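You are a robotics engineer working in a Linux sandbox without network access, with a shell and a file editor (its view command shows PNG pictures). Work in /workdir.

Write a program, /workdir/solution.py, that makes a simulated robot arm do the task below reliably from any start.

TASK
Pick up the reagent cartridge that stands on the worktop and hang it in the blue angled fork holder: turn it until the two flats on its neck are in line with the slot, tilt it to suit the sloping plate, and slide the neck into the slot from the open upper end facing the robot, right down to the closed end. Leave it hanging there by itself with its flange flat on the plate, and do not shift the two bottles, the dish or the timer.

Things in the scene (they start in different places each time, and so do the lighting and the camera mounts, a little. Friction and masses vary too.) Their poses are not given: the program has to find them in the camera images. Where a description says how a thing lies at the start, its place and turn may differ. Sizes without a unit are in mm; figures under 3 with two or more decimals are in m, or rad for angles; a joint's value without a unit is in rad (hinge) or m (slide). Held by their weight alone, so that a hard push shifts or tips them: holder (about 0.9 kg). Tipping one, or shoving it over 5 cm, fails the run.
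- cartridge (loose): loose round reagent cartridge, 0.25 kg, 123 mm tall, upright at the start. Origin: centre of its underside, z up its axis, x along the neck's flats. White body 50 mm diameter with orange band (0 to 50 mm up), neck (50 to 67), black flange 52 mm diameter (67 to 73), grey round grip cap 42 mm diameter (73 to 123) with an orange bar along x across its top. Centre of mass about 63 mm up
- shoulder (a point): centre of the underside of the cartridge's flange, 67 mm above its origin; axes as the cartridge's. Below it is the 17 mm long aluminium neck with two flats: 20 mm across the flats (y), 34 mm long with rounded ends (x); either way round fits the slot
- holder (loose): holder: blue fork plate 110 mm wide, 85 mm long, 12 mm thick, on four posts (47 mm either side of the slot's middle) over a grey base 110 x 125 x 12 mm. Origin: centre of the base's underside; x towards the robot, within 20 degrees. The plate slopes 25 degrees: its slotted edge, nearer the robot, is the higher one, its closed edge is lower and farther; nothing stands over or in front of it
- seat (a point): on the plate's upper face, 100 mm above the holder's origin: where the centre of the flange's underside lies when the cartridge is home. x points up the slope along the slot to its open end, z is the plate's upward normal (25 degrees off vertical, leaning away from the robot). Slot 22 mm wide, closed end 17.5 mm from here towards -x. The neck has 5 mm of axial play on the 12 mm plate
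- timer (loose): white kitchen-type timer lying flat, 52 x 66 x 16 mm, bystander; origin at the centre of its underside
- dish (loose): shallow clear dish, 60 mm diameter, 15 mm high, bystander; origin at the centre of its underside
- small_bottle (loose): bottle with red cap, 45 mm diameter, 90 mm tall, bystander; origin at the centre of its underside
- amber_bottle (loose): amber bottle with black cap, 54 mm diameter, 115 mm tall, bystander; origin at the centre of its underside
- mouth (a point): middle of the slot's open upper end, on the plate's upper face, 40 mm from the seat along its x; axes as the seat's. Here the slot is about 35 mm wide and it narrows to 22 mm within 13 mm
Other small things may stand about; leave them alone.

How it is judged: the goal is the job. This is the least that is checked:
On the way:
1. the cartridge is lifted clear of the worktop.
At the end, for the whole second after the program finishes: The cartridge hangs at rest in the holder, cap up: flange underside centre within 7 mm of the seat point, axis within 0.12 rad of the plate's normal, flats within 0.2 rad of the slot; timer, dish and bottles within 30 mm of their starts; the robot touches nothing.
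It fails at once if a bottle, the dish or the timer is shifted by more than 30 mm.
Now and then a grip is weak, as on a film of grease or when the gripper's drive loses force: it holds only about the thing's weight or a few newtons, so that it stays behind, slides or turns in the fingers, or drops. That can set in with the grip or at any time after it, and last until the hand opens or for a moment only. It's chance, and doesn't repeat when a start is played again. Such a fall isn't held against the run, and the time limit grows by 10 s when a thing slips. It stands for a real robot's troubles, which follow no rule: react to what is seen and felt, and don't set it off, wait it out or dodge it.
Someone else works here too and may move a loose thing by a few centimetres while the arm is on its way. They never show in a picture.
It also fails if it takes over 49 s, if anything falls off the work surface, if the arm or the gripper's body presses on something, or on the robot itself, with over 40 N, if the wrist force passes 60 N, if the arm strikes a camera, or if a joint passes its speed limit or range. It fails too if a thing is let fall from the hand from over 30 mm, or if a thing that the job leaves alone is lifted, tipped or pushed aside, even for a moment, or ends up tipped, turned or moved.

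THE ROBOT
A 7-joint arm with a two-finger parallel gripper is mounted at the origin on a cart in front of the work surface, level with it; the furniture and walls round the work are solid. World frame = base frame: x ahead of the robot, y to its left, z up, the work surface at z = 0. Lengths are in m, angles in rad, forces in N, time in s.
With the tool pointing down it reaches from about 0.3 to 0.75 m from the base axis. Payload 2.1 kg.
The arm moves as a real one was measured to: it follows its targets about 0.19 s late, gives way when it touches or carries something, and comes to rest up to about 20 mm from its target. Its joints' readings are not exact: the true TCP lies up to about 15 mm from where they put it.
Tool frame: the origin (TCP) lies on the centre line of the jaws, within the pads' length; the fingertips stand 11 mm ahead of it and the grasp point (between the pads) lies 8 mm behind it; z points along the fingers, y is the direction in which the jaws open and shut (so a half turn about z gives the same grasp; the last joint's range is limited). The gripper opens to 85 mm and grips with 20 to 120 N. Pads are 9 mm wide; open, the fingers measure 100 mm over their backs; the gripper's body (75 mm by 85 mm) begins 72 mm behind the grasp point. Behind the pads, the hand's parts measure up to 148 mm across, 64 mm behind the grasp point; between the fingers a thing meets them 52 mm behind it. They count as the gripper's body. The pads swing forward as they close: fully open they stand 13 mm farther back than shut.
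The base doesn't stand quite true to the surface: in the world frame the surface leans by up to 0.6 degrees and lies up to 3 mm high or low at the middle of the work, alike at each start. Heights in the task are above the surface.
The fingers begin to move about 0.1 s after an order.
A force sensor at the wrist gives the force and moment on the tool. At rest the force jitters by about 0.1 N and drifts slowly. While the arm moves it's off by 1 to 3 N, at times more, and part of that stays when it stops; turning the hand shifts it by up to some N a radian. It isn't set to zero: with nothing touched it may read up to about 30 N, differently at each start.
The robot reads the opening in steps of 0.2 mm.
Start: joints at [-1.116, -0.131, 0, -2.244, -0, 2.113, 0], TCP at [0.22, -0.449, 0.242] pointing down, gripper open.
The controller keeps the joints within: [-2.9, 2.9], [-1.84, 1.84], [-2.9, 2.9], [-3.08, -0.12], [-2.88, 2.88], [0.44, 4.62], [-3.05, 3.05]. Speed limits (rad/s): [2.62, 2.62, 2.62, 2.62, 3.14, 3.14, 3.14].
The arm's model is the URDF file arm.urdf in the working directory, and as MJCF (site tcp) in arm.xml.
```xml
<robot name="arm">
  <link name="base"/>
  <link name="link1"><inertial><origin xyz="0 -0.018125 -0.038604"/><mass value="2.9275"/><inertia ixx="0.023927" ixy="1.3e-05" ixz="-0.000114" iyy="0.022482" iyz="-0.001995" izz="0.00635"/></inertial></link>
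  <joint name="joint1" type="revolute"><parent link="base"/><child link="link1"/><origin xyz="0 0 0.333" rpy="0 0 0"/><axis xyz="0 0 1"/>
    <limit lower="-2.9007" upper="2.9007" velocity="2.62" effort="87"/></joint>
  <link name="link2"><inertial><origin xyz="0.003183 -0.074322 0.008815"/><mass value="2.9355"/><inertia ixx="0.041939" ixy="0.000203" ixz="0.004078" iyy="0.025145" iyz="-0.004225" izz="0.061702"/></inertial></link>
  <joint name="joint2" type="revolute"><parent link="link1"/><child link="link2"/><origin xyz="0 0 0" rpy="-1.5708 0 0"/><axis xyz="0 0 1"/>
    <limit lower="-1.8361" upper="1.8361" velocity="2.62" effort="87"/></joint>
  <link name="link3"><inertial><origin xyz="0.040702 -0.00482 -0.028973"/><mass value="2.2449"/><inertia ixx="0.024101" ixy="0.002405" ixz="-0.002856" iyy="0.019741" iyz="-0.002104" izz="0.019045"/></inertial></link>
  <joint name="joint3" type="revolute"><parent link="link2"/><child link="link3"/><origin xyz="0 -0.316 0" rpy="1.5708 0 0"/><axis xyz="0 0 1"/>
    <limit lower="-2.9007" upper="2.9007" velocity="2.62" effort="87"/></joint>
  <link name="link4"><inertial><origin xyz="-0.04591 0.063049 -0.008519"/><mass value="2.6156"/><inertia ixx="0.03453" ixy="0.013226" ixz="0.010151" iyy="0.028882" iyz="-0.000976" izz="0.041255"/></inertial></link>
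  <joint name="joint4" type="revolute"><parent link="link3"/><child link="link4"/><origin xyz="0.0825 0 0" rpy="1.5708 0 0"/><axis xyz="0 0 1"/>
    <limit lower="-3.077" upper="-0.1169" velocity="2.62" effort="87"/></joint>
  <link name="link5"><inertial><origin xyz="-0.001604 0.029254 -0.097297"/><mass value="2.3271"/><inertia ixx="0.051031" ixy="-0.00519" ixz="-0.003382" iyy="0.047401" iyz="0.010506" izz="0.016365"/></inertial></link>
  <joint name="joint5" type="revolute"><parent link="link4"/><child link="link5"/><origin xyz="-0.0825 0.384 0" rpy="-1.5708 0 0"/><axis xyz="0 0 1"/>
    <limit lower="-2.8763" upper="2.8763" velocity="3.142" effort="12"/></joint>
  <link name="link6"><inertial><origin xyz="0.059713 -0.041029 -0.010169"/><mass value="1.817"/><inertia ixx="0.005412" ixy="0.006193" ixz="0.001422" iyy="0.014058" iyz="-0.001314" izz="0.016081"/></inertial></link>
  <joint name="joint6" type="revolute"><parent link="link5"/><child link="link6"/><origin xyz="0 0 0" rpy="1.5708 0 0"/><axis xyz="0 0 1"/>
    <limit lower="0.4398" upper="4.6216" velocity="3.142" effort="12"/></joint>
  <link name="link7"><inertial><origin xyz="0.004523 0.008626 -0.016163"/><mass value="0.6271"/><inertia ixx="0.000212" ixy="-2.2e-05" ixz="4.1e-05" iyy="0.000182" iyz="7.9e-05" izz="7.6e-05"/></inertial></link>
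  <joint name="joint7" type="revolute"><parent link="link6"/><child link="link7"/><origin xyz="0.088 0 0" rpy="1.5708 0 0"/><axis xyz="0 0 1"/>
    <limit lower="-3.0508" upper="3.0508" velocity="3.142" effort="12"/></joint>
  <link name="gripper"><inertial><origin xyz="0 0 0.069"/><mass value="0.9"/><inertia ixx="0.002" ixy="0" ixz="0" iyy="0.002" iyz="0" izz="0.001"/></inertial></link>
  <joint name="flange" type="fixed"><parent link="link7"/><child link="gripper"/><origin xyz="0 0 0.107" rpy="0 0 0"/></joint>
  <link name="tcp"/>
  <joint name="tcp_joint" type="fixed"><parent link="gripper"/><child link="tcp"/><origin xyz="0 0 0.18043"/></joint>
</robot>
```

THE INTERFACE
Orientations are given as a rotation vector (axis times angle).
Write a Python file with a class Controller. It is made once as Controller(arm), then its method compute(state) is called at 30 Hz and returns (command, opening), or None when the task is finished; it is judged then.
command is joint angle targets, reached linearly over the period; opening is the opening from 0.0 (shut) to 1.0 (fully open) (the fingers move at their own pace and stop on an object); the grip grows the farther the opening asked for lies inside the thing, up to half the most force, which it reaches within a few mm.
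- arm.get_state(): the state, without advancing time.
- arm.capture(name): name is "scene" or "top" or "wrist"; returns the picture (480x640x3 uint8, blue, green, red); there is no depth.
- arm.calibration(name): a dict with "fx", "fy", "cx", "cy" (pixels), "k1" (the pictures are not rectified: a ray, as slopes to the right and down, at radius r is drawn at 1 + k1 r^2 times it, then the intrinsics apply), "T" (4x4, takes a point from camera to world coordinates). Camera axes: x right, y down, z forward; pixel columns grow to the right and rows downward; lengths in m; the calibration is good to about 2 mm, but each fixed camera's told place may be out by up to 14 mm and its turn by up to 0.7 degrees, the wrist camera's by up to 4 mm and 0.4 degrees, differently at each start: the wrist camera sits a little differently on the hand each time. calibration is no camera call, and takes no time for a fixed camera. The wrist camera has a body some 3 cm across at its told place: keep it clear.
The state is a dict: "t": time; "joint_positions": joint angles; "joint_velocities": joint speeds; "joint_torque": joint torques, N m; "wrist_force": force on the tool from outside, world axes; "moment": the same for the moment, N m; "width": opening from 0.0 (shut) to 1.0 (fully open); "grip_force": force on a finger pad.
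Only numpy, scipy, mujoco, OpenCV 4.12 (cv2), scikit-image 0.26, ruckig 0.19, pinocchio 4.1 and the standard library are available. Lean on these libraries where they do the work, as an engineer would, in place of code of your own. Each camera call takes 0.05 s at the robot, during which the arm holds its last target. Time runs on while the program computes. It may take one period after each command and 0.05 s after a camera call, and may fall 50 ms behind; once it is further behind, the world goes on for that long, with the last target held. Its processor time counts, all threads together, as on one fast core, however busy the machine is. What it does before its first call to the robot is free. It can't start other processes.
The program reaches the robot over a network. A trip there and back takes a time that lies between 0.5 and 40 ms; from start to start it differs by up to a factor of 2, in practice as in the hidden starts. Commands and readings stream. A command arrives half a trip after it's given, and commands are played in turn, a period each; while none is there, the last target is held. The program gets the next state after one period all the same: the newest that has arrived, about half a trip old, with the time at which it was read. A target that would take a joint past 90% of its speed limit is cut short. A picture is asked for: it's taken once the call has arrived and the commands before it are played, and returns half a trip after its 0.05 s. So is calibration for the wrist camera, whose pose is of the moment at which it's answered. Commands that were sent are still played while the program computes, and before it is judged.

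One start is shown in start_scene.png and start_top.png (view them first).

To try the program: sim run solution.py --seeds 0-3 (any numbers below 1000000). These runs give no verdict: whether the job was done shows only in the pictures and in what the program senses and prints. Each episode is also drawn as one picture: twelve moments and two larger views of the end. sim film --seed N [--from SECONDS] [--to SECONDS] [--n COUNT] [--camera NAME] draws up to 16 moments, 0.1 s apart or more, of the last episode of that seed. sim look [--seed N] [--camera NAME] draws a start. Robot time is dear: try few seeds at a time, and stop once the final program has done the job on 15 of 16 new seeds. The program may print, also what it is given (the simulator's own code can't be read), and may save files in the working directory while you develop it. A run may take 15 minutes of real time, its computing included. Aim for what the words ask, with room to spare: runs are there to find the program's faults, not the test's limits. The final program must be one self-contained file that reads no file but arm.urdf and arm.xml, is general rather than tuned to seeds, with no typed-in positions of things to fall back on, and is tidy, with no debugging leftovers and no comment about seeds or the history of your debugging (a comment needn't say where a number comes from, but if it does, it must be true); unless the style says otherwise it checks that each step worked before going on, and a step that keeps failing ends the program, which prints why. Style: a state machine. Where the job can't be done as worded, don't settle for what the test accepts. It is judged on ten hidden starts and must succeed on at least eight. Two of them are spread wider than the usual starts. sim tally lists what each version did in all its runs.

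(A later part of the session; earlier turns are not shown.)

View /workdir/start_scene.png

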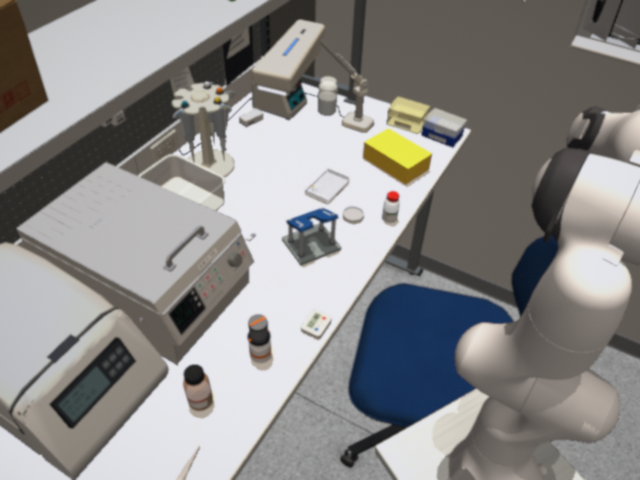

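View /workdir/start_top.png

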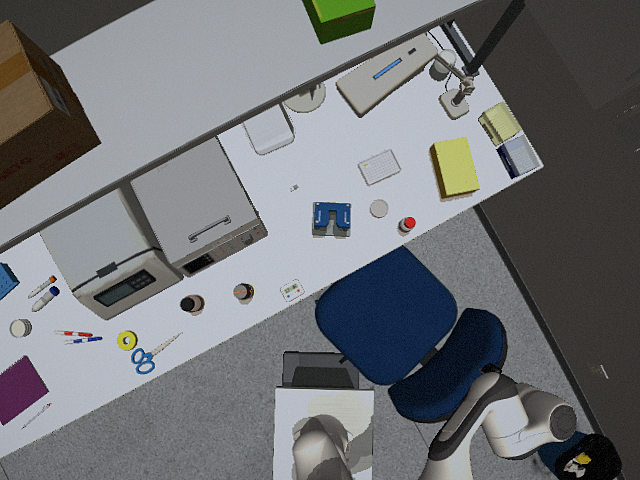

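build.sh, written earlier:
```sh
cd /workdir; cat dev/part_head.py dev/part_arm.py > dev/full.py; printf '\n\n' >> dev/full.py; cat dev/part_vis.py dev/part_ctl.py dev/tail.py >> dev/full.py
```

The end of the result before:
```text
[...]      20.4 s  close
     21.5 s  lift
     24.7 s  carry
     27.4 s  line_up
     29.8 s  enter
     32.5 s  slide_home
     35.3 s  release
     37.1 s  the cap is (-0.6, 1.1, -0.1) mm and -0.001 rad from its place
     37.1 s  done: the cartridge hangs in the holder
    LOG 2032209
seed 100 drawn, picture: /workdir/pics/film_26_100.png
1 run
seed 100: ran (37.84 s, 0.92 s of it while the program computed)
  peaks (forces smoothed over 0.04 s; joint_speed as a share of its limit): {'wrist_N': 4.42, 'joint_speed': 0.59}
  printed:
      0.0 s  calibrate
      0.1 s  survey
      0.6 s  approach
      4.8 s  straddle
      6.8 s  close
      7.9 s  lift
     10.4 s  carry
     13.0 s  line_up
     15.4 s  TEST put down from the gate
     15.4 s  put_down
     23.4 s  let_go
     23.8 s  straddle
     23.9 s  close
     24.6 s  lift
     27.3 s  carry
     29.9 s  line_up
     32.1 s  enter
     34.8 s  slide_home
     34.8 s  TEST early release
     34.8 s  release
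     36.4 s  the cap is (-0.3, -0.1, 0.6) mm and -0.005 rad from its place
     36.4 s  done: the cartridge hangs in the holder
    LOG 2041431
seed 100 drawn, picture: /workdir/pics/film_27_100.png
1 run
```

```bash
cd /workdir && wc -l solution.py && cat solution.py | head -c 29000
```

```bash
cd /workdir && cat solution.py | tail -c +29001 | head -c 29500
```

```bash
cd /workdir && cat solution.py | tail -c +58501; sim tally; ls dev; cat dev/build.sh
```

```text
1106 solution.py
"""Hang the reagent cartridge in the angled fork holder.

The top camera finds the cartridge and the holder roughly. From there the wrist camera does the
work: edge models of the finger pads, the cartridge and the fork plate are fitted to its pictures.
The cartridge is gripped so that the camera sees it and the plate together, which frees the
insertion from errors in the joint readings and in the camera's mount.

Poses are 4x4 matrices; units are m, rad, N and s.
"""
from collections import Counter, deque, namedtuple
from itertools import product

import cv2
import mujoco
import numpy as np
from scipy.spatial.transform import Rotation

DT = 1 / 30
UP = np.array([0.0, 0.0, 1.0])

# The cartridge and the holder
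HEIGHT = 0.123
SHOULDER = 0.067
CAP_RADIUS = 0.021
FLANGE_RADIUS = 0.026
WEIGHT = 2.45
SLOPE = np.radians(25)
SEAT_HEIGHT = 0.100
PLATE_THICKNESS = 0.012

# The hand
STROKE = 0.085
GAP_OPEN = 0.058                # narrow, so that the fingers pass close neighbours
GAP_GRIP = 0.030
FIRM_GRIP = 15.0                # least force on a pad that counts as a sound grip
STEADY = np.array([0.0005, 0.0005, 0.0012, 0.015])      # bar's x, y, z and turn: less is no slip
GRIP_HEIGHT = 0.102             # where the hand's centre line crosses the cartridge's axis
GRIP_DEPTH = 0.010              # how far behind the TCP that crossing lies
PITCHES = np.radians([20, 23])  # of the hand from the cartridge's axis, about the jaws' direction
TURNS = np.radians(np.arange(-50, 51, 10))      # of the hand from the slot's direction
CLEAR_OF_CAP = (0.02, 0, -0.05)                 # the open hand's way out, in the tool frame
HAND_CORNERS = np.array([(x, y, z) for dx, dy, z in ((0.012, 0.074, -0.072), (0.038, 0.043, -0.080))
                         for x in (-dx, dx) for y in (-dy, dy)])

# The way from the worktop to the seat
LOOK_HEIGHT = 0.23              # of the TCP, for the first look at the cartridge
HOVER_RISE = 0.055              # of the hand above its grasp, with the fingertips just over the cap
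CARRY_CLEARANCE = 0.140         # of the cartridge's underside: above the bottles and the holder
STANDOFF, GATE, INSIDE = 0.082, 0.064, 0.030    # the shoulder's stations up the slope from the seat
MID_PLAY = 0.0025               # the shoulder's height over the plate that centres the neck's play
REACH_MARGIN = 0.035            # for the top camera's error and for the holder being moved
TOUCH_FORCE = 3.5               # stops a slow move in the slot
BUMP_FORCE = 6.5                # stops a faster move, when the sensor is noisier


# ---------------------------------------------------------------- geometry

def pose(position=(0, 0, 0), rotvec=(0, 0, 0)):
    T = np.eye(4)
    T[:3, :3] = cv2.Rodrigues(np.array(rotvec, float))[0]
    T[:3, 3] = position
    return T


def inverse(T):
    out = np.eye(4)
    out[:3, :3] = T[:3, :3].T
    out[:3, 3] = -T[:3, :3].T @ T[:3, 3]
    return out


def apply(T, points):
    return np.asarray(points) @ T[:3, :3].T + T[:3, 3]


def rotvec(R):
    return Rotation.from_matrix(R[:3, :3]).as_rotvec()


def wrap(angle, period=2 * np.pi):
    return (angle + period / 2) % period - period / 2


def heading(vector):
    return np.arctan2(vector[1], vector[0])


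def blend(A, B, share):
    """The pose part of the way from A to B, along a straight line."""
    T = pose(rotvec=share * rotvec(B[:3, :3] @ A[:3, :3].T)) @ A
    T[:3, 3] = A[:3, 3] + share * (B[:3, 3] - A[:3, 3])
    return T


def smooth(share):
    """Minimum-jerk progress from 0 to 1."""
    u = np.clip(share, 0.0, 1.0)
    return u ** 3 * (10 - 15 * u + 6 * u * u)


def tilt(T):
    return np.arccos(np.clip(T[2, 2], -1, 1))


HAND_DOWN = pose(rotvec=(np.pi, 0, 0))
HALF_TURN = pose(rotvec=np.pi * UP)
AT_SHOULDER = pose(SHOULDER * UP)


def seat_pose(position, yaw):
    return pose(position, yaw * UP) @ pose(rotvec=(0, -SLOPE, 0))


def grasp_pose(turn, pitch):
    """The hand's pose in the cartridge's frame: turned from the bar, and pitched away from the camera's side."""
    return pose(GRIP_HEIGHT * UP, turn * UP) @ pose(rotvec=(0, pitch, 0)) @ HAND_DOWN @ pose(GRIP_DEPTH * UP)


def facing_like(T, other):
    """Of the cartridge's two alike poses, the one whose x axis agrees with `other`."""
    return T if T[:3, 0] @ other[:3, 0] >= 0 else T @ HALF_TURN


def standing_like(T, stand):
    """`stand` turned about its axis to face the way T does."""
    return stand @ pose(rotvec=heading((inverse(stand) @ T)[:, 0]) * UP)


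# ---------------------------------------------------------------- arm

class Kinematics:
    """The arm's model. Joint 3 is kept where it is, which leaves six joints to solve for."""

    def __init__(self):
        self.model = mujoco.MjModel.from_xml_path("arm.xml")
        self.data = mujoco.MjData(self.model)
        self.lower, self.upper = (self.model.jnt_range + [0.04, -0.04]).T

    def forward(self, q):
        self.data.qpos[:] = q
        mujoco.mj_kinematics(self.model, self.data)
        T = np.eye(4)
        T[:3, :3] = self.data.site_xmat[0].reshape(3, 3)
        T[:3, 3] = self.data.site_xpos[0]
        return T

    def jacobians(self, q):
        """Jacobians of the TCP and of the arm's flange, and the mass matrix."""
        self.data.qpos[:] = q
        mujoco.mj_fwdPosition(self.model, self.data)
        tcp, flange, mass = np.zeros((6, 7)), np.zeros((6, 7)), np.zeros((7, 7))
        mujoco.mj_jacSite(self.model, self.data, tcp[:3], tcp[3:], 0)
        mujoco.mj_jacBody(self.model, self.data, flange[:3], flange[3:], self.model.nbody - 1)
        for row, unit in zip(mass, np.eye(7)):
            mujoco.mj_mulM(self.model, self.data, row, unit)
        return tcp, flange, mass

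    def solve(self, target, q):
        """Joint angles near q that put the TCP at target, or None."""
        q = q.copy()
        for _ in range(25):
            T = self.forward(q)
            error = np.r_[target[:3, 3] - T[:3, 3], rotvec(target[:3, :3] @ T[:3, :3].T)]
            if np.abs(error).max() < 1e-6:
                return q
            J = self.jacobians(q)[0]
            J[:, 2] = 0
            step = J.T @ np.linalg.solve(J @ J.T + 1e-5 * np.eye(6), error)
            q = np.clip(q + step / max(1.0, np.abs(step).max() / 0.3), self.lower, self.upper)
        return None


class Servo:
    """Turns a joint reference into targets that the soft, sticky arm follows closely.

    The arm acts as a joint spring plus a Cartesian spring at its flange. The target is set off
    from the reference so that these springs supply the damping, inertia, friction and load torques.
    """

    JOINT_STIFFNESS = np.diag([40.0, 30, 50, 25, 35, 25, 10])
    JOINT_DAMPING = np.diag([4.0, 6, 5, 5, 3, 2, 1])
    FLANGE_STIFFNESS = np.diag([400.0] * 3 + [15.0] * 3)
    FLANGE_DAMPING = np.diag([37.0] * 3 + [2.0] * 3)
    FRICTION = np.array([0.95, 1.0, 0.8, 0.85, 0.5, 0.55, 0.35])
    UNCOMPENSATED_WEIGHT = 3.6
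    DELAY_TICKS = 4
    PROPORTIONAL_GAIN = 0.7
    INTEGRAL_GAIN = 3.5

    def __init__(self, kinematics, q):
        self.kinematics = kinematics
        self.history = deque([q.copy()] * (self.DELAY_TICKS + 2), self.DELAY_TICKS + 2)
        self.integral = np.zeros(7)
        self.push = np.zeros(7)
        self.load = 0.0

    def restart(self, q):
        """Forget the motion under way and hold q."""
        self.history.extend([q.copy()] * self.history.maxlen)

    def command(self, reference, q):
        self.history.append(reference.copy())
        before, now, after = self.history[-3], self.history[-2], self.history[-1]
        velocity = (after - before) / (2 * DT)
        acceleration = (after - 2 * now + before) / DT ** 2
        tcp, flange, mass = self.kinematics.jacobians(now)
        stiffness = self.JOINT_STIFFNESS + flange.T @ self.FLANGE_STIFFNESS @ flange
        damping = self.JOINT_DAMPING + flange.T @ self.FLANGE_DAMPING @ flange

        # A moving joint is helped over its friction along its motion, a resting one towards its reference.
        error = np.clip(self.history[0] - q, -0.01, 0.01)
        moving = np.tanh(velocity / 0.002)
        self.push += (np.tanh(error / 0.0007) - self.push) * DT / 0.1
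        friction = self.FRICTION * (0.95 * moving + 0.75 * (1 - np.abs(moving)) * self.push)

        calm = 1 / (1 + (np.abs(velocity).max() / 0.3) ** 2)
        self.integral += DT * calm * self.INTEGRAL_GAIN * stiffness @ error
        self.integral = np.clip(self.integral, -2 * self.FRICTION, 2 * self.FRICTION)
        torque = (damping @ velocity + mass @ acceleration + friction + self.integral
                  + flange[2] * self.UNCOMPENSATED_WEIGHT + tcp[2] * self.load)
        target = now + np.linalg.solve(stiffness, torque) + self.PROPORTIONAL_GAIN * error
        return np.clip(target, self.kinematics.lower, self.kinematics.upper)


# ---------------------------------------------------------------- pictures and edge fitting

BLUE, ORANGE, DARK, CONTRAST = range(4)     # what lies on the inner side of a model edge


def blueness(bgr):
    return (bgr[..., 0] - bgr[..., 2]) / (bgr.sum(-1) + 20)


def orangeness(bgr):
    return -blueness(bgr)


class View:
    """A picture with its camera. `T` places the camera in the frame the fits work in."""

    def __init__(self, image, calibration, T=None):
        self.image = image.astype(np.float32)
        self.focal = np.array([calibration["fx"], calibration["fy"]])
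        self.centre = np.array([calibration["cx"], calibration["cy"]])
        self.k1 = calibration["k1"]
        self.T = np.array(calibration["T"]) if T is None else T

    def project(self, points):
        local = (points - self.T[:3, 3]) @ self.T[:3, :3]
        slope = np.clip(local[..., :2] / np.maximum(local[..., 2:], 1e-3), -1.5, 1.5)
        return slope * (1 + self.k1 * (slope ** 2).sum(-1, keepdims=True)) * self.focal + self.centre

    def on_plane(self, pixels, point, normal):
        """Where the pixels' rays meet a plane."""
        drawn = (np.asarray(pixels, float) - self.centre) / self.focal
        slope = drawn
        for _ in range(6):
            slope = drawn / (1 + self.k1 * (slope ** 2).sum(-1, keepdims=True))
        rays = np.c_[slope, np.ones(len(slope))] @ self.T[:3, :3].T
        eye = self.T[:3, 3]
        return eye + rays * ((point - eye) @ normal / (rays @ normal))[:, None]

    def contains(self, pixels, margin=4):
        return ((pixels > margin) & (pixels < np.array(self.image.shape[1::-1]) - 1 - margin)).all(-1)

    def colours(self, pixels):
        """Interpolated colours at an (n, m, 2) array of pixels."""
        return cv2.remap(self.image, pixels.astype(np.float32), None, cv2.INTER_LINEAR,
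                         borderMode=cv2.BORDER_REPLICATE)

    def flatten(self, frame, half_size, cell):
        """The picture redrawn on a frame's xy plane: colours, the cells' points, and which are in view."""
        steps = np.arange(-round(half_size / cell), round(half_size / cell) + 1) * cell
        x, y = np.meshgrid(steps, steps)
        points = apply(frame, np.dstack([x, y, np.zeros_like(x)]))
        pixels = self.project(points)
        return self.colours(pixels), points, self.contains(pixels)

    def find_edges(self, pixels, normals, kinds, reach):
        """Search along each normal for its kind of edge: (offsets in pixels, found)."""
        steps = np.arange(-reach - 3, reach + 3.1, 0.5)
        along = normals[:, ::-1] * [1, -1]
        lines = pixels[:, None] + steps[:, None] * normals[:, None]
        profile = sum(self.colours(lines + k * along[:, None]) for k in (-1, 0, 1)) / 3
        blue, light = blueness(profile), np.log(profile.sum(-1) + 40)
        hue, orange, brightness = ((channel[:, :-4] - channel[:, 4:])[:, 4:-4]
                                   for channel in (blue / 0.05, np.maximum(-blue, 0) / 0.05, -light / 0.2))
        strength = np.choose(kinds[:, None], [hue, orange, brightness + np.clip(-hue, 0, 1) / 2, np.hypot(hue, brightness)])
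        nearness = 1 - 0.5 * (steps[6:-6] / reach) ** 2
        best = np.argmax(strength * nearness, axis=1)
        rows = np.arange(len(pixels))
        found = strength[rows, best] > 1

        # The edge lies at the centroid of the colour change around the best step.
        window = profile[rows[:, None], best[:, None] + np.arange(2, 11)]
        change = np.einsum("nkc,nc->nk", np.diff(window, axis=1), window[:, -2] - window[:, 1])
        change = np.maximum(change, 0) + 1e-6
        return steps[6:-6][best] + change @ np.arange(-1.75, 2, 0.5) / change.sum(1), found


def line(a, b, outward, kind, spacing=0.002):
    """Edge samples, one row each: point, tangent, outward direction, kind."""
    a, b = np.array(a, float), np.array(b, float)
    length = np.linalg.norm(b - a)
    count = max(2, round(length / spacing))
    points = a + np.outer((np.arange(count) + 1) / (count + 1), b - a)
    return np.c_[points, np.tile(np.r_[(b - a) / length, outward, kind], (count, 1))]


def rectangle(x0, x1, y0, y1, z, sign, kind, end_spacing=0.0012):
    """A rectangle's edges, with `kind` inside it (sign 1) or outside it (sign -1)."""
    return np.vstack([line((x0, y0, z), (x1, y0, z), (0, -sign, 0), kind),
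                      line((x0, y1, z), (x1, y1, z), (0, sign, 0), kind),
                      line((x0, y0, z), (x0, y1, z), (-sign, 0, 0), kind, end_spacing),
                      line((x1, y0, z), (x1, y1, z), (sign, 0, 0), kind, end_spacing)])


def arc(centre, radius, angles, sign, kind, facets=360):
    """Samples on a circle, or on the regular polygon with a corner on the x axis that stands for it."""
    pitch = 2 * np.pi / facets
    facing = (angles // pitch + 0.5) * pitch
    radial, outward = (np.c_[np.cos(a), np.sin(a), np.zeros(len(a))] for a in (angles, facing))
    points = centre + radial * (radius * np.cos(pitch / 2) / np.cos(angles - facing))[:, None]
    return np.c_[points, np.cross(UP, outward), sign * outward, np.full(len(angles), kind)]


def behind_cylinder(points, eye, radius, z0, z1):
    """Which points an upright cylinder about the z axis hides from an eye above it."""
    rays = eye - points
    rise = np.maximum(rays[:, 2], 1e-6)
    enter, leave = (np.clip((z - points[:, 2]) / rise, 0, 1) for z in (z0, z1))
    nearest = np.clip(-(points[:, :2] * rays[:, :2]).sum(1) / (rays[:, :2] ** 2).sum(1), enter, leave)
    return (leave > enter) & (np.linalg.norm(points[:, :2] + nearest[:, None] * rays[:, :2], axis=1) < radius)


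Fit = namedtuple("Fit", "T support matched")    # the pose, and the share and places of the samples that fit


def fit_edges(view, model, start, spread, reaches, hidden=None):
    """Refine an object's pose by matching its model's edges in the picture.

    model(eye) gives the edge samples seen from an eye in the object's frame. spread is how far
    `start` may be off along and about the object's axes. hidden(points) tells what others cover.
    """
    T = start.copy()
    prior = 1 / np.asarray(spread, float) ** 2
    for reach in reaches:
        edges = model(apply(inverse(T), view.T[:3, 3]))
        points = apply(T, edges[:, :3])
        keep = view.contains(view.project(points))
        if hidden is not None:
            keep &= ~hidden(points)
        edges, points = edges[keep], points[keep]
        if len(edges) < 12:
            return Fit(T, 0.0, edges[:0, :3])
        pixels = view.project(points)
        tangent, outward = (view.project(points + 1e-4 * edges[:, k:k + 3] @ T[:3, :3].T) - pixels for k in (3, 6))
        normals = tangent[:, ::-1] * [1, -1] / np.linalg.norm(tangent, axis=1, keepdims=True)
        normals *= np.where((normals * outward).sum(1, keepdims=True) < 0, -1, 1)
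        offsets, found = view.find_edges(pixels, normals, edges[:, 9].astype(int), reach)

        nudges = np.stack([apply(T @ pose(d[:3], d[3:]), edges[:, :3]) for d in 1e-5 * np.eye(6)])
        J = ((view.project(nudges) - pixels) * normals).sum(-1).T / 1e-5
        moved = inverse(start) @ T
        moved = np.r_[moved[:3, 3], rotvec(moved)]
        step = np.zeros(6)
        for scale in np.geomspace(reach, max(0.4, reach / 8), 6):
            weight = found / (1 + ((offsets - J @ step) / scale) ** 2) ** 2 / max(1.0, scale) ** 2
            step = np.linalg.solve(J.T @ (weight[:, None] * J) + np.diag(prior),
                                   J.T @ (weight * offsets) - prior * moved)
        T = T @ pose(step[:3], step[3:])
    matched = found & (np.abs(offsets - J @ step) < 1.0)
    return Fit(T, matched.mean(), edges[matched, :3])


# ---------------------------------------------------------------- what the things look like

def plate_edges(eye):
    """The fork plate's outline, stripes and screw heads, in the seat's frame."""
    back, front, side, slot, closed = -0.0453, 0.0421, 0.055, 0.011, -0.0175
    outer = [(front, -0.021), (front, -side), (back, -side), (back, side), (front, side), (front, 0.021)]
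    inner = [(0.025, slot), (closed, slot), (closed, -slot), (0.025, -slot)]
    parts = []
    for corners, rounding in ((outer, 0.00265), (inner, 0.0021)):
        for a, b in zip(corners, corners[1:]):
            a, b = np.array([*a, 0]), np.array([*b, 0])
            outward = np.cross(UP, b - a) / np.linalg.norm(b - a)
            # The outline grazes a wall's rounded upper edge, or its lower one if the wall faces the eye.
            sight = np.array([(eye - a) @ outward, eye[2]])
            sideways, upward = np.array([sight[1], -sight[0]]) / np.linalg.norm(sight)
            level = rounding - 0.0125 if sight[0] > 0 else -rounding
            shift = rounding * (sideways - 1) * outward + (level + rounding * upward) * UP
            parts.append(line(a + shift, b + shift, outward, BLUE, 0.0031))
    ring = np.linspace(0, 2 * np.pi, 12, endpoint=False)
    for sign in (-1, 1):
        parts.append(rectangle(-0.01195, 0.02825, sign * 0.04 - 0.00158, sign * 0.04 + 0.00158, 0, -1, BLUE))
        parts += [arc((x, sign * 0.047, 0.00115), 0.00443, ring, -1, BLUE) for x in (-0.03573, 0.0302)]
    return np.vstack(parts)


def bar_edges(_eye):
    """The orange bar on the cap. Its edges are little affected by shadow, glare or background."""
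    return rectangle(-0.01903, 0.01903, -0.00253, 0.00253, 0.1235, 1, ORANGE, 0.0006)


def cartridge_edges(eye):
    """The cartridge's bar, cap rim, flange, flange marks and band, as seen from above its cap."""
    angles = np.radians(np.arange(2, 360, 4))
    offset = np.hypot(*eye[:2])
    ahead = offset * np.cos(angles - heading(eye))      # how far out the eye lies in each direction
    wall_seen = ahead > FLANGE_RADIUS
    band_seen = ahead > FLANGE_RADIUS + offset / 4
    top = np.vstack([bar_edges(eye), arc((0, 0, 0.1225), 0.02051, angles[ahead < 0.6 * CAP_RADIUS][::2], 1, CONTRAST, 16)])
    flange = np.vstack([arc((0, 0, 0.0676), 0.02588, angles[wall_seen], 1, DARK, 18),
                        arc((0, 0, 0.0724), 0.02588, angles[~wall_seen], 1, DARK, 18),
                        rectangle(0.0205, 0.0253, -0.0026, 0.0026, 0.0734, 1, ORANGE),
                        rectangle(-0.0253, -0.0205, -0.0026, 0.0026, 0.0734, 1, ORANGE)])
    band = np.vstack([arc((0, 0, 0.0185), 0.0251, angles[band_seen], 1, ORANGE, 18),
                      arc((0, 0, 0.0295), 0.0251, angles[band_seen], -1, ORANGE, 18)])
    flange = flange[~behind_cylinder(flange[:, :3], eye, CAP_RADIUS + 0.0005, 0.075, HEIGHT - 0.001)]
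    band = band[~behind_cylinder(band[:, :3], eye, FLANGE_RADIUS + 0.001, SHOULDER, SHOULDER + 0.006)]
    return np.vstack([top, flange, band])


def pad_edges(_eye):
    """The outlines of both finger pads, fully open, in the tool frame."""
    x, base, tip = 0.0044, -0.0464, -0.002
    parts = []
    for sign in (-1, 1):
        inner, outer = sign * STROKE / 2, sign * (STROKE / 2 + 0.0014)
        parts += [line((x, inner, base), (x, inner, tip), (1, 0, 0), DARK),
                  line((-x, outer, base), (-x, outer, tip), (0, sign, 0), DARK),
                  line((-x, inner, tip), (x, inner, tip), (0, 0, 1), DARK, 0.001),
                  line((-x, outer, base), (x, outer, base), (0, sign, 0), DARK, 0.001),
                  line((-x, inner, tip), (-x, outer, tip), (0, 0, 1), DARK, 0.001)]
    return np.vstack(parts)


def behind_cartridge(points, eye):
    """Which points (cartridge frame) the cartridge may hide from an eye above it."""
    return (behind_cylinder(points, eye, CAP_RADIUS + 0.002, 0, HEIGHT)
            | behind_cylinder(points, eye, FLANGE_RADIUS + 0.001, SHOULDER, SHOULDER + 0.007)
            | behind_cylinder(points, eye, FLANGE_RADIUS, 0, 0.05))


def behind_plate(points, eye):
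    """Which points (seat frame) the plate may hide from an eye above it."""
    share = (-PLATE_THICKNESS / 2 - points[:, 2]) / (eye[2] - points[:, 2])
    x, y, _ = (points + share[:, None] * (eye - points)).T
    return (share > 0) & (np.abs(x) < 0.048) & (np.abs(y) < 0.058)


def behind_fingers(points, eye, half_gap):
    """Which points (tool frame) the hand may hide from the wrist camera, or that lie against a pad."""
    covered = (np.abs(np.abs(points[:, 1]) - half_gap) < 0.003) & (np.abs(points[:, 0]) < 0.02) & (points[:, 2] < 0)
    for x in (-0.006, 0.005):
        share = (x - eye[0]) / np.maximum(points[:, 0] - eye[0], 1e-6)
        _, y, z = (eye + share[:, None] * (points - eye)).T
        tip = 0.012 - 0.013 * (2 * half_gap / STROKE) ** 2
        covered |= (share < 1) & (z < tip) & ((np.abs(y) > half_gap - 0.001) | (z < -0.072))
    return covered


# ---------------------------------------------------------------- searching without a close guess

def in_reach(points):
    distance = np.linalg.norm(points[..., :2], axis=-1)
    return (distance > 0.28) & (distance < 0.76) & (points[..., 0] > 0.1)


def search_bars(view, frame, half_size, count, allowed=None):
    """Cartridge poses whose orange bar, on its grey cap, would lie in the frame's xy plane; best first."""
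    colours, points, seen = view.flatten(frame, half_size, 0.002)
    orange = cv2.blur(orangeness(colours), (2, 2))
    ridge = (orange - cv2.blur(orange, (15, 15))) * seen * (allowed(points) if allowed else 1)
    cells = np.argsort(-ridge, axis=None)[:500]
    centres = points.reshape(-1, 3)[cells[ridge.flat[cells] > 0.03]]
    if not len(centres):
        return []
    # Ten samples on the bar, which should be orange, and ten on either side, which should be grey
    along = np.linspace(-0.015, 0.015, 10)
    pattern = np.array([(x * shrink, y, 0) for y, shrink in ((0, 1), (-0.01, 0.8), (0.01, 0.8)) for x in along])
    turns = [frame @ pose(rotvec=angle * UP) for angle in np.linspace(0, np.pi, 18, endpoint=False)]
    scores = []
    for turn in turns:
        colours = view.colours(view.project(centres[:, None] + pattern @ turn[:3, :3].T))
        orange = orangeness(colours).reshape(-1, 6, 5).mean(2)
        on_white = colours[:, 10:].mean((1, 2)) > colours[:, :10, 2].mean(1)
        scores.append((orange[:, :2].min(1) - np.abs(orange[:, 2:]).max(1)) * np.where(on_white, 0.5, 1))
    score, turn = np.max(scores, axis=0), np.argmax(scores, axis=0)
    poses = []
    while len(poses) < count and score.max() > 0.06:
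        best = np.argmax(score)
        near = np.linalg.norm(centres - centres[best], axis=1) < 0.03
        T = turns[turn[best]].copy()
        T[:3, 3] = centres[near & (score > 0.8 * score[best])].mean(0)
        poses.append(T @ pose(-HEIGHT * UP))
        score[near] = 0
    return poses


def search_plate(view, centre, half_size, allowed=None, hidden=None):
    """The seat's pose from the plate's blue shape, level with `centre` and near it, or None."""
    cell, half = 0.003, 32
    colours, points, seen = view.flatten(pose(centre), half_size + half * cell, cell)
    if hidden is not None:
        seen &= ~hidden(points.reshape(-1, 3)).reshape(seen.shape)
    blue, light = blueness(colours), colours.sum(-1)
    neutral = np.median(blue[light >= np.percentile(light, 75)])
    blue = (np.clip((blue - neutral - 0.11) / 0.05, -1, 1) * seen).astype(np.float32)
    points = points[half:-half, half:-half]
    outline = np.array([(-45, 55), (40, 55), (40, 17.5), (27, 11), (-17.5, 11)]) / 1000
    outline = np.vstack([outline, outline[::-1] * [1, -1]])
    best, best_score = None, 0.3
    for yaw in np.pi + np.radians(np.arange(-55, 56, 5)):
        shape = np.zeros((2 * half + 1, 2 * half + 1), np.uint8)
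        for z in (0, -PLATE_THICKNESS):
            corners = apply(seat_pose(centre, yaw), np.c_[outline, np.full(len(outline), z)])
            corners = (view.on_plane(view.project(corners), centre, UP) - centre)[:, :2] / cell + half
            cv2.fillPoly(shape, [np.round(16 * corners).astype(np.int32)], 1, shift=4)
        margin = cv2.dilate(shape, cv2.getStructuringElement(cv2.MORPH_ELLIPSE, (9, 9))) - shape
        template = (shape / shape.sum() - margin / margin.sum()).astype(np.float32) / 2
        score = cv2.matchTemplate(blue, template, cv2.TM_CCORR) * (allowed(points) if allowed else 1)
        if score.max() > best_score:
            best_score = score.max()
            best = seat_pose(points[np.unravel_index(np.argmax(score), score.shape)], yaw)
    return best


def find_obstacles(view, centre):
    """Points (xy) near the cartridge at `centre`: on things about as tall as it (the bottles' black
    and red caps, the blue plate), and on bulky equipment beyond it, which may be taller."""
    colours, points, seen = view.flatten(pose((*centre[:2], 0.11)), 0.2, 0.004)
    points, light = points[..., :2], colours.sum(-1)
    relative = points - centre[:2]
    seen &= np.linalg.norm(relative, axis=-1) > 0.04
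    black, white = np.percentile(light, (0.5, 85))
    light = (light - black) / (white - black)

    def patches(mask, cells):
        disc = cv2.getStructuringElement(cv2.MORPH_ELLIPSE, (cells, cells))
        return cv2.morphologyEx((mask & seen).astype(np.uint8), cv2.MORPH_OPEN, disc) > 0

    small = patches((light < 0.15) | (np.abs(blueness(colours)) > 0.17), 5)
    bulky = patches(cv2.medianBlur(light.astype(np.float32), 3) < 0.85, 17) & (relative @ centre[:2] > 0)
    return points[small], points[bulky]


# ---------------------------------------------------------------- the state machine

class Failure(Exception):
    """The job can't go on."""


class Diversion(Exception):
    """Leave the current state at once for another."""

    def __init__(self, state, reason):
        super().__init__(reason)
        self.state = state


class Controller:
    """Each state is a generator that yields once per control period and returns the next state.

    calibrate > survey > approach > straddle > close > lift > carry > line_up > enter > slide_home
    > release is the straight way; the states after those recover from a step that didn't work.
    """

    MAX_VISITS = 5
    MAX_SURVEYS = 2

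    def __init__(self, arm):
        cv2.setNumThreads(1)
        self.arm = arm
        self.kinematics = Kinematics()
        self.machine = self.run()
        self.state = self.servo = self.reference = None
        self.gap = STROKE
        self.parked = None                  # the hand's pose at the start, out of the top camera's way
        self.lens = self.mount = None       # the wrist camera's calibration and its pose on the hand
        self.sighted = None                 # the cartridge's place according to the top camera
        self.obstacles = None               # what the top camera shows around it
        self.cartridge = self.seat = None   # poses in the world, as last seen
        self.stand = None                   # the cartridge's pose when it was picked up
        self.grasp = None                   # the hand's planned pose in the cartridge's frame
        self.grip = None                    # the cartridge's measured pose in the hand while it is held
        self.free_force = None              # the wrist's reading and the seat's place before sliding in
        self.seat_before = None

    def compute(self, state):
        self.state = state
        if self.servo is None:
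            self.reference = np.array(state["joint_positions"])
            self.servo = Servo(self.kinematics, self.reference)
        try:
            next(self.machine)
        except StopIteration:
            return None
        return self.servo.command(self.reference, self.state["joint_positions"]), self.gap / STROKE

    def run(self):
        visits = Counter()
        step, trouble = self.calibrate, None
        try:
            while step:
                name = step.__name__
                visits[name] += 1
                if visits[name] > (self.MAX_SURVEYS if name == "survey" else self.MAX_VISITS):
                    raise Failure(f"too many tries at '{name}'; the last trouble: {trouble}")
                self.say(name)
                try:
                    step = yield from step()
                except Diversion as diversion:
                    self.say(diversion)
                    step, trouble =
```

```text
 diversion.state, diversion
            self.say("done: the cartridge hangs in the holder")
        except Failure as failure:
            self.say(f"giving up: {failure}")

    def say(self, text):
        print(f"{self.state['t']:5.1f} s  {text}")

    # ------------------------------------------------------------ states: the straight way

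    def calibrate(self):
        """Correct the wrist camera's told mount so that the open pads appear where they are."""
        self.parked = self.hand()
        self.lens = self.arm.calibration("wrist")
        told = inverse(self.parked) @ self.lens["T"]
        view = View(self.arm.capture("wrist"), self.lens, told)
        fits = [fit_edges(view, pad_edges, pose((x, y, 0)), [0.004] * 3 + [0.003] * 3, (10, 6, 3, 2))
                for x, y in product((-0.002, 0.002), repeat=2)]
        best = max(fits, key=lambda fit: fit.support)
        yield
        if best.support < 0.5:
            raise Diversion(self.calibrate, "the wrist camera doesn't show the pads")
        self.mount = inverse(best.T) @ told
        return self.survey

    def survey(self):
        """Find the cartridge, its neighbours and the holder with the top camera."""
        view = View(self.arm.capture("top"), self.arm.calibration("top"))
        below = view.T[:3, 3] * [1, 1, 0]
        cartridges = search_bars(view, pose(below + HEIGHT * UP), 0.65, 1, in_reach)
        self.seat = search_plate(view, below + SEAT_HEIGHT * UP, 0.6, in_reach)
        yield
        if not cartridges or self.seat is None:
            raise Diversion(self.survey, "the top camera doesn't show both an upright cartridge and the holder")
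        self.cartridge = cartridges[0]
        self.sighted = self.cartridge[:3, 3].copy()
        self.obstacles = find_obstacles(view, self.sighted)
        return self.approach

    def approach(self):
        """Look at the cartridge from well above, clear of the fingers, then hover over its cap."""
        self.gap = GAP_OPEN
        self.plan_grasp()
        yaw = heading(self.over_cartridge(0)[:, 0])
        yield from self.travel(pose(self.cartridge[:3, 3] + LOOK_HEIGHT * UP, yaw * UP) @ pose((0.025, 0, 0)) @ HAND_DOWN)
        if not self.find_free_cartridge() or tilt(self.cartridge) > SLOPE / 2:
            raise Diversion(self.stand_back, "no upright cartridge under the hand; it may have been moved or fallen over")
        self.plan_grasp()
        yield from self.travel(self.over_cartridge(HOVER_RISE), straight=True)
        return self.straddle

    def straddle(self):
        """Line up just over the cap, then bring the fingers down on either side of it."""
        lowered = False
        for _ in range(7):
            if not self.find_free_cartridge():
                raise Diversion(self.withdraw, "lost sight of the cartridge")
            off = (inverse(self.cartridge) @ self.hand() - self.grasp)[:3, 3]
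            aside = np.linalg.norm(off[:2])
            if aside < 0.002 and abs(off[2]) < 0.003:
                return self.close
            if aside > 0.008 and off[2] < HOVER_RISE - 0.015:
                raise Diversion(self.withdraw, "the cartridge is not between the fingers")
            lowered = lowered or aside < 0.004 or off[2] < HOVER_RISE - 0.015
            if not (yield from self.move(self.over_cartridge(0 if lowered else HOVER_RISE), 0.1, BUMP_FORCE)):
                raise Diversion(self.withdraw, "the fingers met something")
        raise Diversion(self.withdraw, "not lined up with the cap")

    def close(self):
        """Close gently on the cap; check the width and the force."""
        while self.gap > GAP_GRIP:
            self.gap = max(GAP_GRIP, self.gap - 0.07 * DT)
            yield
        yield from self.wait_for_fingers()
        if abs(self.width() - 2 * CAP_RADIUS) > 0.005 or self.state["grip_force"] < FIRM_GRIP:
            raise Diversion(self.let_go, f"no sound grip: {self.width() * 1000:.0f} mm, {self.state['grip_force']:.0f} N")
        self.grip = inverse(self.hand()) @ self.cartridge
        self.servo.load = WEIGHT
        if self.in_slot():
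            self.note_slot_start()
            self.measure()
            return self.slide_home
        self.stand = self.cartridge
        return self.lift

    def lift(self):
        """Raise the cartridge a little, see that it came along, then raise it clear of its neighbours."""
        start = self.hand()
        for height in (0.02, CARRY_CLEARANCE):
            if not (yield from self.move(pose(height * UP) @ start, 0.16, least_grip=FIRM_GRIP)):
                raise Diversion(self.put_down, "the grip has gone weak")
            self.check_grip(self.look(), max_slide=0.007, max_swing=0.1, afresh=True)
        return self.carry

    def carry(self):
        """Take the cartridge, tilted and turned to suit the slot, to a place high in front of the holder."""
        yield from self.travel(self.at_carry_height(self.hand_at(STANDOFF)), straight=True)
        view = self.look()
        self.check_grip(view)
        if not self.find_seat(view):
            raise Diversion(self.carry, "the holder isn't in sight")
        if self.solve_afresh(self.hand_at(0, 0)) is None:
            raise Diversion(self.put_down, "the seat is out of reach with this grip")
        if np.linalg.norm((self.hand_at(STANDOFF) - self.hand())[:2, 3]) > 0.03:
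            raise Diversion(self.carry, "the holder is not where it was seen")
        return self.line_up

    def line_up(self):
        """Come down in front of the slot and centre the neck on it."""
        station = STANDOFF
        for _ in range(6):
            if not (yield from self.move(self.hand_at(station), 0.09, BUMP_FORCE)):
                raise Diversion(self.back_out, "met something in front of the slot")
            x, y, z, lean, twist = self.measure()
            if abs(x - GATE) < 0.004 and abs(y) < 0.002 and abs(z - MID_PLAY) < 0.001 and max(lean, abs(twist)) < 0.025:
                return self.enter
            station = GATE if np.hypot(y, z - MID_PLAY) < 0.006 and lean < 0.06 else STANDOFF
        raise Diversion(self.put_down, "the neck won't stay in line with the slot")

    def enter(self):
        """Slide the neck through the mouth until the flange is well over the plate."""
        self.note_slot_start()
        for station in ((GATE + INSIDE) / 2, INSIDE):
            x, y, z, *_ = yield from self.slide_to(station, MID_PLAY, 0.025)
            if x > station + 0.006 or abs(y) > 0.005 or abs(z - MID_PLAY) > 0.005:
                raise Diversion(self.back_out, "the cartridge caught at the mouth")
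        return self.slide_home

    def slide_home(self):
        """Slide down to the closed end and lay the flange on the plate."""
        for _ in range(4):
            x, _, z, *_ = self.offsets()
            if x < 0.001 and z < 0.002:
                return self.release
            if x > 0.008:
                yield from self.slide_to(0.003, 0.002, 0.03)
            else:
                yield from self.slide_to(-0.001, 0, 0.008)
        raise Diversion(self.release, "the neck drags in the slot")

    def release(self):
        """Open, draw the fingers clear and see that the cartridge hangs in its seat."""
        yield from self.open_hand()
        yield from self.move(self.hand() @ pose(CLEAR_OF_CAP), 0.1)
        if not self.find_free_cartridge():
            raise Failure("can't see the cartridge in the holder after letting go")
        x, y, z, _, twist = self.offsets()
        self.say(f"the cap is ({x * 1000:.1f}, {y * 1000:.1f}, {z * 1000:.1f}) mm and {twist:.3f} rad from its place")
        if abs(x) > 0.002 or abs(y) > 0.0025 or abs(z) > 0.004:
            raise Diversion(self.straddle, "it doesn't hang flat at the closed end")
        return None

    # ------------------------------------------------------------ states: recovery

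    def back_out(self):
        """Withdraw up the slope to try the slot again."""
        yield from self.leave_slot()
        self.measure()
        return self.line_up

    def put_down(self):
        """Stand the cartridge back where it came from, to take a new grip."""
        if np.linalg.norm((self.cartridge - self.stand)[:2, 3]) > 0.04:
            if self.offsets()[2] < 0.03:
                if not (yield from self.leave_slot()):
                    raise Failure("the cartridge is stuck in the mouth of the slot")
                yield from self.move(self.at_carry_height(self.hand()), 0.12)
            yield from self.travel(self.at_carry_height(self.stand @ self.grasp), straight=True)
        touched = False
        for _ in range(5):
            self.check_grip(self.look(), max_slide=np.inf, max_swing=np.inf)
            rise = self.cartridge[2, 3] - self.stand[2, 3]
            if rise < (0.008 if touched else 0.002) and tilt(inverse(self.stand) @ self.cartridge) < 0.15:
                return self.let_go
            target = pose((0.012 if rise > 0.03 else -0.001) * UP) @ standing_like(self.cartridge, self.stand)
            touched = not (yield from self.move(target @ inverse(self.grip), 0.13 if rise > 0.03 else 0.04, BUMP_FORCE))
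        raise Failure("can't stand the cartridge on the worktop")

    def let_go(self):
        yield from self.open_hand()
        return self.straddle

    def withdraw(self):
        """Raise the empty hand and look for the cartridge again."""
        yield from self.move(self.hand() @ pose(CLEAR_OF_CAP), 0.1)
        return self.straddle if self.in_slot() else self.approach

    def dropped(self):
        """The hand is empty: see where the cartridge has ended up."""
        self.cartridge = last = self.hand() @ self.grip
        self.hold_still()
        yield from self.open_hand()
        yield from self.settle()
        if self.in_slot():
            return self.release
        self.cartridge = standing_like(last, self.stand)
        self.cartridge[:2, 3] = last[:2, 3]
        yield from self.rise()
        if not in_reach(self.cartridge[:3, 3]) or not self.find_free_cartridge():
            return self.stand_back
        return self.approach

    def stand_back(self):
        """Get out of the top camera's way."""
        yield from self.rise()
        yield from self.travel(self.parked)
        return self.survey

    # ------------------------------------------------------------ seeing

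    def look(self):
        image = self.arm.capture("wrist")
        self.state = self.arm.get_state()
        return View(image, self.lens, self.hand() @ self.mount)

    def cover(self, behind, T):
        """A test for the points that the hand, or a thing at T, hides from the wrist camera."""
        to_hand, to_thing, half_gap = inverse(self.hand()), inverse(T), self.width() / 2
        eye = apply(to_thing @ self.hand(), self.mount[:3, 3])
        return lambda points: (behind_fingers(apply(to_hand, points), self.mount[:3, 3], half_gap)
                               | behind(apply(to_thing, points), eye))

    def track_cartridge(self, view, guess):
        """The cartridge's pose, or None. If it isn't near `guess`, search for its bar and try
        the ways in which it can slide and swing between the fingers."""
        hidden = self.cover(behind_plate, self.seat)

        def fit(start):
            rough = fit_edges(view, cartridge_edges, start, [0.01] * 3 + [0.001, 0.001, 0.3], (10, 5), hidden)
            return fit_edges(view, cartridge_edges, rough.T, [0.01] * 3 + [0.03, 0.03, 0.3], (6, 4, 2, 2), hidden)

        def low_matches(result):
            return np.sum(result.matched[:, 2] < GRIP_HEIGHT) if result.support > 0.8 else 0

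        def merit(result):
            """The cap's top alone says little about the lean, so matches below it count extra."""
            return result.support + 0.004 * low_matches(result) - 0.3 * tilt(inverse(guess) @ result.T)

        def slipped(T, swing, slide):
            """T swung about the jaws' direction and slid, with the cap's top left where it is in the picture."""
            top, axis = apply(T, HEIGHT * UP), T[:3, 2]
            moved = pose(rotvec=swing * self.hand()[:3, 1]) @ T
            moved[:3, 3] = view.on_plane(view.project(top[None]), top - slide * axis, axis)[0]
            return moved @ pose(-HEIGHT * UP)

        best = fit(guess)
        for bar in search_bars(view, guess @ pose(HEIGHT * UP), 0.12, 2) if best.support < 0.95 else []:
            for swings in ((0,), (0.08, -0.08, 0.17, -0.17, 0.28, -0.28, 0.42, -0.42)):
                if best.support < 0.95 or low_matches(best) < 15:
                    tries = [fit(slipped(bar, swing, slide)) for swing, slide in product(swings, (0, 0.013, 0.028))]
                    best = max([best] + tries, key=merit)
            if best.support > 0.8:
                break
        if low_matches(best) < 15:
            best = max([best] + [fit(slipped(best.T, swing, 0)) for swing in (0.04, -0.04, 0.09, -0.09)], key=merit)
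        return facing_like(best.T, guess) if best.support > 0.72 and len(best.matched) > 55 else None

    def fit_bar(self, view, start, reaches):
        """The cartridge's pose from its bar alone, with the lean taken as in `start`."""
        spread = [0.01] * 3 + [1e-4, 1e-4, 0.3]
        return fit_edges(view, bar_edges, start, spread, reaches, self.cover(behind_plate, self.seat))

    def find_free_cartridge(self):
        """Look for the cartridge where it was last: hanging flat on the plate, or standing."""
        view = self.look()
        if not self.in_slot():
            found = self.track_cartridge(view, self.cartridge)
        elif self.find_seat(view):
            flat = self.seat @ pose((self.offsets()[0], 0, -SHOULDER))
            starts = [flat] + search_bars(view, flat @ pose(HEIGHT * UP), 0.06, 1)
            best = max((self.fit_bar(view, start, (10, 6, 3, 2)) for start in starts), key=lambda fit: fit.support)
            found = facing_like(best.T, self.cartridge) if best.support > 0.85 else None
        else:
            found = None
        if found is not None:
            self.cartridge = found
        return found is not None

    def check_grip(self, view, max_slide=0.02, max_swing=0.2, afresh=False):
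        """Follow the cartridge's pose in the hand; get a new grip if it has slid or swung too far.

        The pose is kept for as long as the bar stays put, since the other edges are hard to see
        against the plate.
        """
        self.cartridge = self.hand() @ self.grip
        bar = self.fit_bar(view, self.cartridge, (4, 2, 2))
        moved = inverse(self.cartridge) @ bar.T
        if afresh or bar.support < 0.85 or np.abs(np.r_[moved[:3, 3], rotvec(moved)[2]] / STEADY).max() > 1:
            found = self.track_cartridge(view, self.cartridge)
            if found is None and self.state["grip_force"] < FIRM_GRIP:
                raise Diversion(self.dropped, "the cartridge is no longer in the hand")
            if found is None:
                raise Failure("can't make out the cartridge in the hand")
            self.cartridge, self.grip = found, inverse(self.hand()) @ found
        slip = self.grasp @ self.grip
        slide = GRIP_HEIGHT - apply(slip, GRIP_HEIGHT * UP)[2]
        if slide > max_slide or tilt(slip) > max_swing:
            raise Diversion(self.release if self.in_slot() else self.put_down,
                            f"the cartridge has slid {slide * 1000:.0f} mm and swung {tilt(slip):.2f} rad in the fingers")

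    def find_seat(self, view):
        hidden = self.cover(behind_cartridge, self.cartridge)
        spread = [0.02] * 3 + [0.06, 0.06, 0.2]
        best = fit_edges(view, plate_edges, self.seat, spread, (8, 5, 3, 2), hidden)
        if best.support < 0.88:
            starts = [self.seat, search_plate(view, self.seat[:3, 3], 0.1, hidden=hidden)]
            tries = [fit_edges(view, plate_edges, T, spread, (16, 12, 8, 5, 3, 2), hidden) for T in starts if T is not None]
            best = max([best] + tries, key=lambda fit: fit.support)
        seen = best.support > 0.65 and len(best.matched) > 60
        if seen:
            self.seat = best.T
        return seen

    def offsets(self):
        """The shoulder's x, y, z in the seat's frame, the axis' lean and the flats' twist."""
        T = inverse(self.seat) @ self.cartridge @ AT_SHOULDER
        return (*T[:3, 3], tilt(T), wrap(heading(T[:, 0]), np.pi))

    def in_slot(self):
        """Whether the cartridge is far enough in for the plate to carry it."""
        x, y, z, *_ = self.offsets()
        return -0.01 < x < INSIDE + 0.007 and np.hypot(y, z) < 0.01

    def measure(self):
        """The offsets, from one picture of the held cartridge and the plate."""
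        view = self.look()
        self.check_grip(view)
        if not self.find_seat(view):
            raise Failure("can't make out the holder")
        return self.offsets()

    # ------------------------------------------------------------ planning

    def plan_grasp(self):
        """Choose the hand's turn and pitch on the round cap.

        Pitched, the hand stands nearly upright in the sloping holder, which the arm could not
        always reach otherwise, and the camera looks straight down on cartridge and plate. Of the
        grasps that reach the seat, take one that keeps clear of the cartridge's neighbours and
        needs little turning of the last joint.
        """
        centre = self.cartridge[:3, 3]
        # Where the two cameras disagree, either the cartridge was moved or the top camera is off.
        small, bulky = (np.vstack([points - centre[:2], points - self.sighted[:2]]) for points in self.obstacles)
        home = self.seat @ inverse(AT_SHOULDER)
        farther = pose(REACH_MARGIN * home[:3, 3] * [1, 1, 0] / np.hypot(*home[:2, 3])) @ home
        options = []
        for pitch, turn in product(PITCHES, TURNS):
            cost = abs(turn) / 2 + 25 * (pitch - PITCHES[0])
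            end = self.solve_afresh(farther @ grasp_pose(turn, pitch))
            if end is None:
                cost += 4
                end = self.solve_afresh(home @ grasp_pose(turn, pitch))
            if end is None or abs(end[6]) > 2.8:
                continue
            for grasp in (grasp_pose(turn, pitch), grasp_pose(turn + np.pi, pitch)):
                hand = self.cartridge @ grasp
                q = self.solve_afresh(hand)
                if q is None or max(q[5], abs(q[6])) > 2.85:    # the wrist's singularity and its limit
                    continue
                across, along = np.abs(small @ hand[:2, :2]).T
                finger_room = np.hypot(np.maximum(across - 0.018, 0), np.maximum(along - 0.05, 0)).min(initial=0.02)
                corners = (apply(hand, HAND_CORNERS) - centre)[:, :2]
                crowding = np.maximum(1 - np.linalg.norm(bulky - corners[:, None], axis=2) / 0.03, 0).sum()
                turning = abs(q[6] - self.reference[6]) + 2 * abs(end[6] - q[6])
                options.append((cost + 100 * (0.02 - finger_room) + 0.1 * crowding
                                + 2 * max(q[5] - 2.5, 0) + 0.2 * turning, grasp))
        if not options:
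            raise Failure("no grasp reaches both the cartridge and the seat")
        self.grasp = min(options, key=lambda option: option[0])[1]

    def over_cartridge(self, rise):
        return self.cartridge @ pose(rise * UP) @ self.grasp

    def hand_at(self, x, z=MID_PLAY):
        """The hand's pose that puts the held cartridge's shoulder at (x, 0, z) in the seat's frame."""
        poses = [self.seat @ pose((x, 0, z)) @ half @ inverse(self.grip @ AT_SHOULDER) for half in (np.eye(4), HALF_TURN)]
        return max(poses, key=lambda T: T[:3, 0] @ self.seat[:3, 0])

    def at_carry_height(self, hand):
        return pose((self.stand[2, 3] + CARRY_CLEARANCE - (hand @ self.grip)[2, 3]) * UP) @ hand

    def solve_afresh(self, target):
        """Joint angles for target in the arm's elbow-up posture, or None."""
        azimuth = heading(target[:3, 3])
        posture = np.r_[azimuth, 0.1, 0, -2.0, 0, 2.1, wrap(azimuth - heading(target[:, 0]))]
        return self.kinematics.solve(target, posture)

    def joints_for(self, target, near=None):
        q = self.solve_afresh(target) if near is None else self.kinematics.solve(target, near)
        if q is None:
            raise Failure(f"{np.round(target[:3, 3], 3)} is out of the arm's reach")
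        return q

    # ------------------------------------------------------------ moving

    def hand(self):
        return self.kinematics.forward(self.state["joint_positions"])

    def width(self):
        return self.state["width"] * STROKE

    def tick(self):
        yield
        if self.grip is not None and self.width() < 2 * CAP_RADIUS - 0.007:
            raise Diversion(self.dropped, "the cartridge has left the fingers")

    def hold_still(self):
        self.reference = self.state["joint_positions"] + 0.05 * self.state["joint_velocities"]
        self.servo.restart(self.reference)

    def settle(self):
        for count in range(20):
            yield from self.tick()
            error = np.linalg.norm((self.hand() - self.kinematics.forward(self.reference))[:3, 3])
            if count >= 4 and np.abs(self.state["joint_velocities"]).max() < 0.012 and (error < 0.001 or count > 10):
                return

    def travel(self, target, straight=False):
        """A long move in joint space; `straight` keeps the TCP on the line to the target."""
        first, last = self.reference, self.joints_for(target)
        start = self.kinematics.forward(first)
        duration = 0.6 + (np.abs(last - first) / [1.1, 0.6, 1, 0.8, 1, 1, 1.3]).max()
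        for share in smooth(np.arange(DT, duration + DT, DT) / duration):
            q = first + share * (last - first)
            if straight:
                T = self.kinematics.forward(q)
                T[:3, 3] = blend(start, target, share)[:3, 3]
                q = self.joints_for(T, q)
            self.reference = q
            yield from self.tick()
        yield from self.settle()

    def move(self, target, speed, limit=np.inf, least_grip=-np.inf, free_force=None):
        """Move straight to target. Stops and returns False if a force above `limit` opposes
        the motion or the grip stays below `least_grip`."""
        start = self.kinematics.forward(self.reference)
        way = (target - start)[:3, 3]
        duration = 0.3 + max(np.linalg.norm(way) / speed, np.linalg.norm(rotvec(inverse(start) @ target)) / 0.7)
        direction = way / max(np.linalg.norm(way), 1e-6)
        at_rest = self.state["wrist_force"] if free_force is None else free_force
        forces, grips = deque([np.zeros(3)] * 3, 3), deque([np.inf], 5)
        free = True
        for share in smooth(np.arange(DT, duration + 4 * DT, DT) / duration):
            self.reference = self.joints_for(blend(start, target, share), self.reference)
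            yield from self.tick()
            forces.append(self.state["wrist_force"] - at_rest)
            grips.append(self.state["grip_force"])
            if -np.mean(forces, axis=0) @ direction > limit or max(grips) < least_grip:
                self.hold_still()
                free = False
                break
        yield from self.settle()
        return free

    def note_slot_start(self):
        self.free_force, self.seat_before = self.state["wrist_force"], self.seat

    def slide_to(self, x, z, speed):
        """One guarded step along the slot; returns the offsets. Gives way if it shoves the holder."""
        yield from self.move(self.hand_at(x, z), speed, TOUCH_FORCE, free_force=self.free_force)
        offsets = self.measure()
        if np.linalg.norm((self.seat - self.seat_before)[:2, 3]) > 0.007:
            raise Diversion(self.release if self.in_slot() else self.back_out, "the holder has shifted")
        return offsets

    def leave_slot(self):
        way = max(STANDOFF + 0.005 - self.offsets()[0], 0.01)
        return (yield from self.move(pose(way * self.seat[:3, 0]) @ self.hand(), 0.05, BUMP_FORCE))

    def rise(self):
        """Raise the empty hand above the things on the worktop."""
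        way = LOOK_HEIGHT - self.hand()[2, 3]
        if way > 0.01:
            yield from self.move(pose(way * UP) @ self.hand(), 0.15)

    def wait_for_fingers(self):
        widths = deque(maxlen=5)
        for count in range(60):
            yield
            widths.append(self.width())
            if count > 7 and np.ptp(widths) < 0.0005:
                return

    def open_hand(self):
        self.grip = None
        self.gap = GAP_OPEN
        self.servo.load = 0.0
        yield from self.wait_for_fingers()
        if self.width() < GAP_OPEN - 0.004:
            raise Failure("the fingers don't open")
```

```text
versions 1-2: 3 runs
version 3, dev/full.py: 1 runs, on seeds 0; peak wrist force 5 N, highest fall 0 mm, largest shift of a thing to be left alone 0 mm
version 4, dev/full.py: 3 runs, on seeds 0-2; peak wrist force 6 N, highest fall 0 mm, largest shift of a thing to be left alone 0 mm
version 5, dev/full.py: 4 runs, on seeds 45,60,74,94; peak wrist force 5 N, highest fall 0 mm, largest shift of a thing to be left alone 0 mm
version 6, dev/full.py: 8 runs, on seeds 100-107; peak wrist force 12 N, highest fall 0 mm, largest shift of a thing to be left alone 0 mm
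version 7, dev/f1.py: 1 runs, on seeds 105; peak wrist force 3 N, highest fall 8 mm, largest shift of a thing to be left alone 0 mm
version 8, dev/f2.py: 1 runs, on seeds 105; peak wrist force 3 N, highest fall 0 mm, largest shift of a thing to be left alone 0 mm
version 9, dev/f3.py: 1 runs, on seeds 105; peak wrist force 4 N, highest fall 39 mm, largest shift of a thing to be left alone 0 mm
version 10, dev/f4.py: 1 runs, on seeds 105; peak wrist force 3 N, highest fall 0 mm, largest shift of a thing to be left alone 0 mm
version 11, dev/f1.py: 1 runs, on seeds 100; peak wrist force 4 N, highest fall 0 mm, largest shift of a thing to be left alone 0 mm
version 12, dev/f2.py: 1 runs, on seeds 100; peak wrist force 4 N, highest fall 12 mm, largest shift of a thing to be left alone 0 mm
version 13, dev/f3.py: 1 runs, on seeds 100; peak wrist force 4 N, highest fall 0 mm, largest shift of a thing to be left alone 0 mm
version 14, dev/f4.py: 1 runs, on seeds 100; peak wrist force 4 N, highest fall 1 mm, largest shift of a thing to be left alone 0 mm
The program as it stands hasn't run.
a1.py
a2.py
a3.py
build.sh
c1.py
c2.py
c3.py
c4.py
c5.py
c6.py
c7.py
c8.py
c9.py
dlib.py
f1.py
f2.py
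f3.py
f4.py
faults.py
full.py
k1.py
lib.py
osim.py
p0.py
p1.py
part_arm.py
part_ctl.py
part_head.py
part_vis.py
show.py
sub.py
t1.py
t2.py
t3.py
t4.py
tail.py
vlib.py
cd /workdir; cat solution.py dev/tail.py > dev/full.py
```

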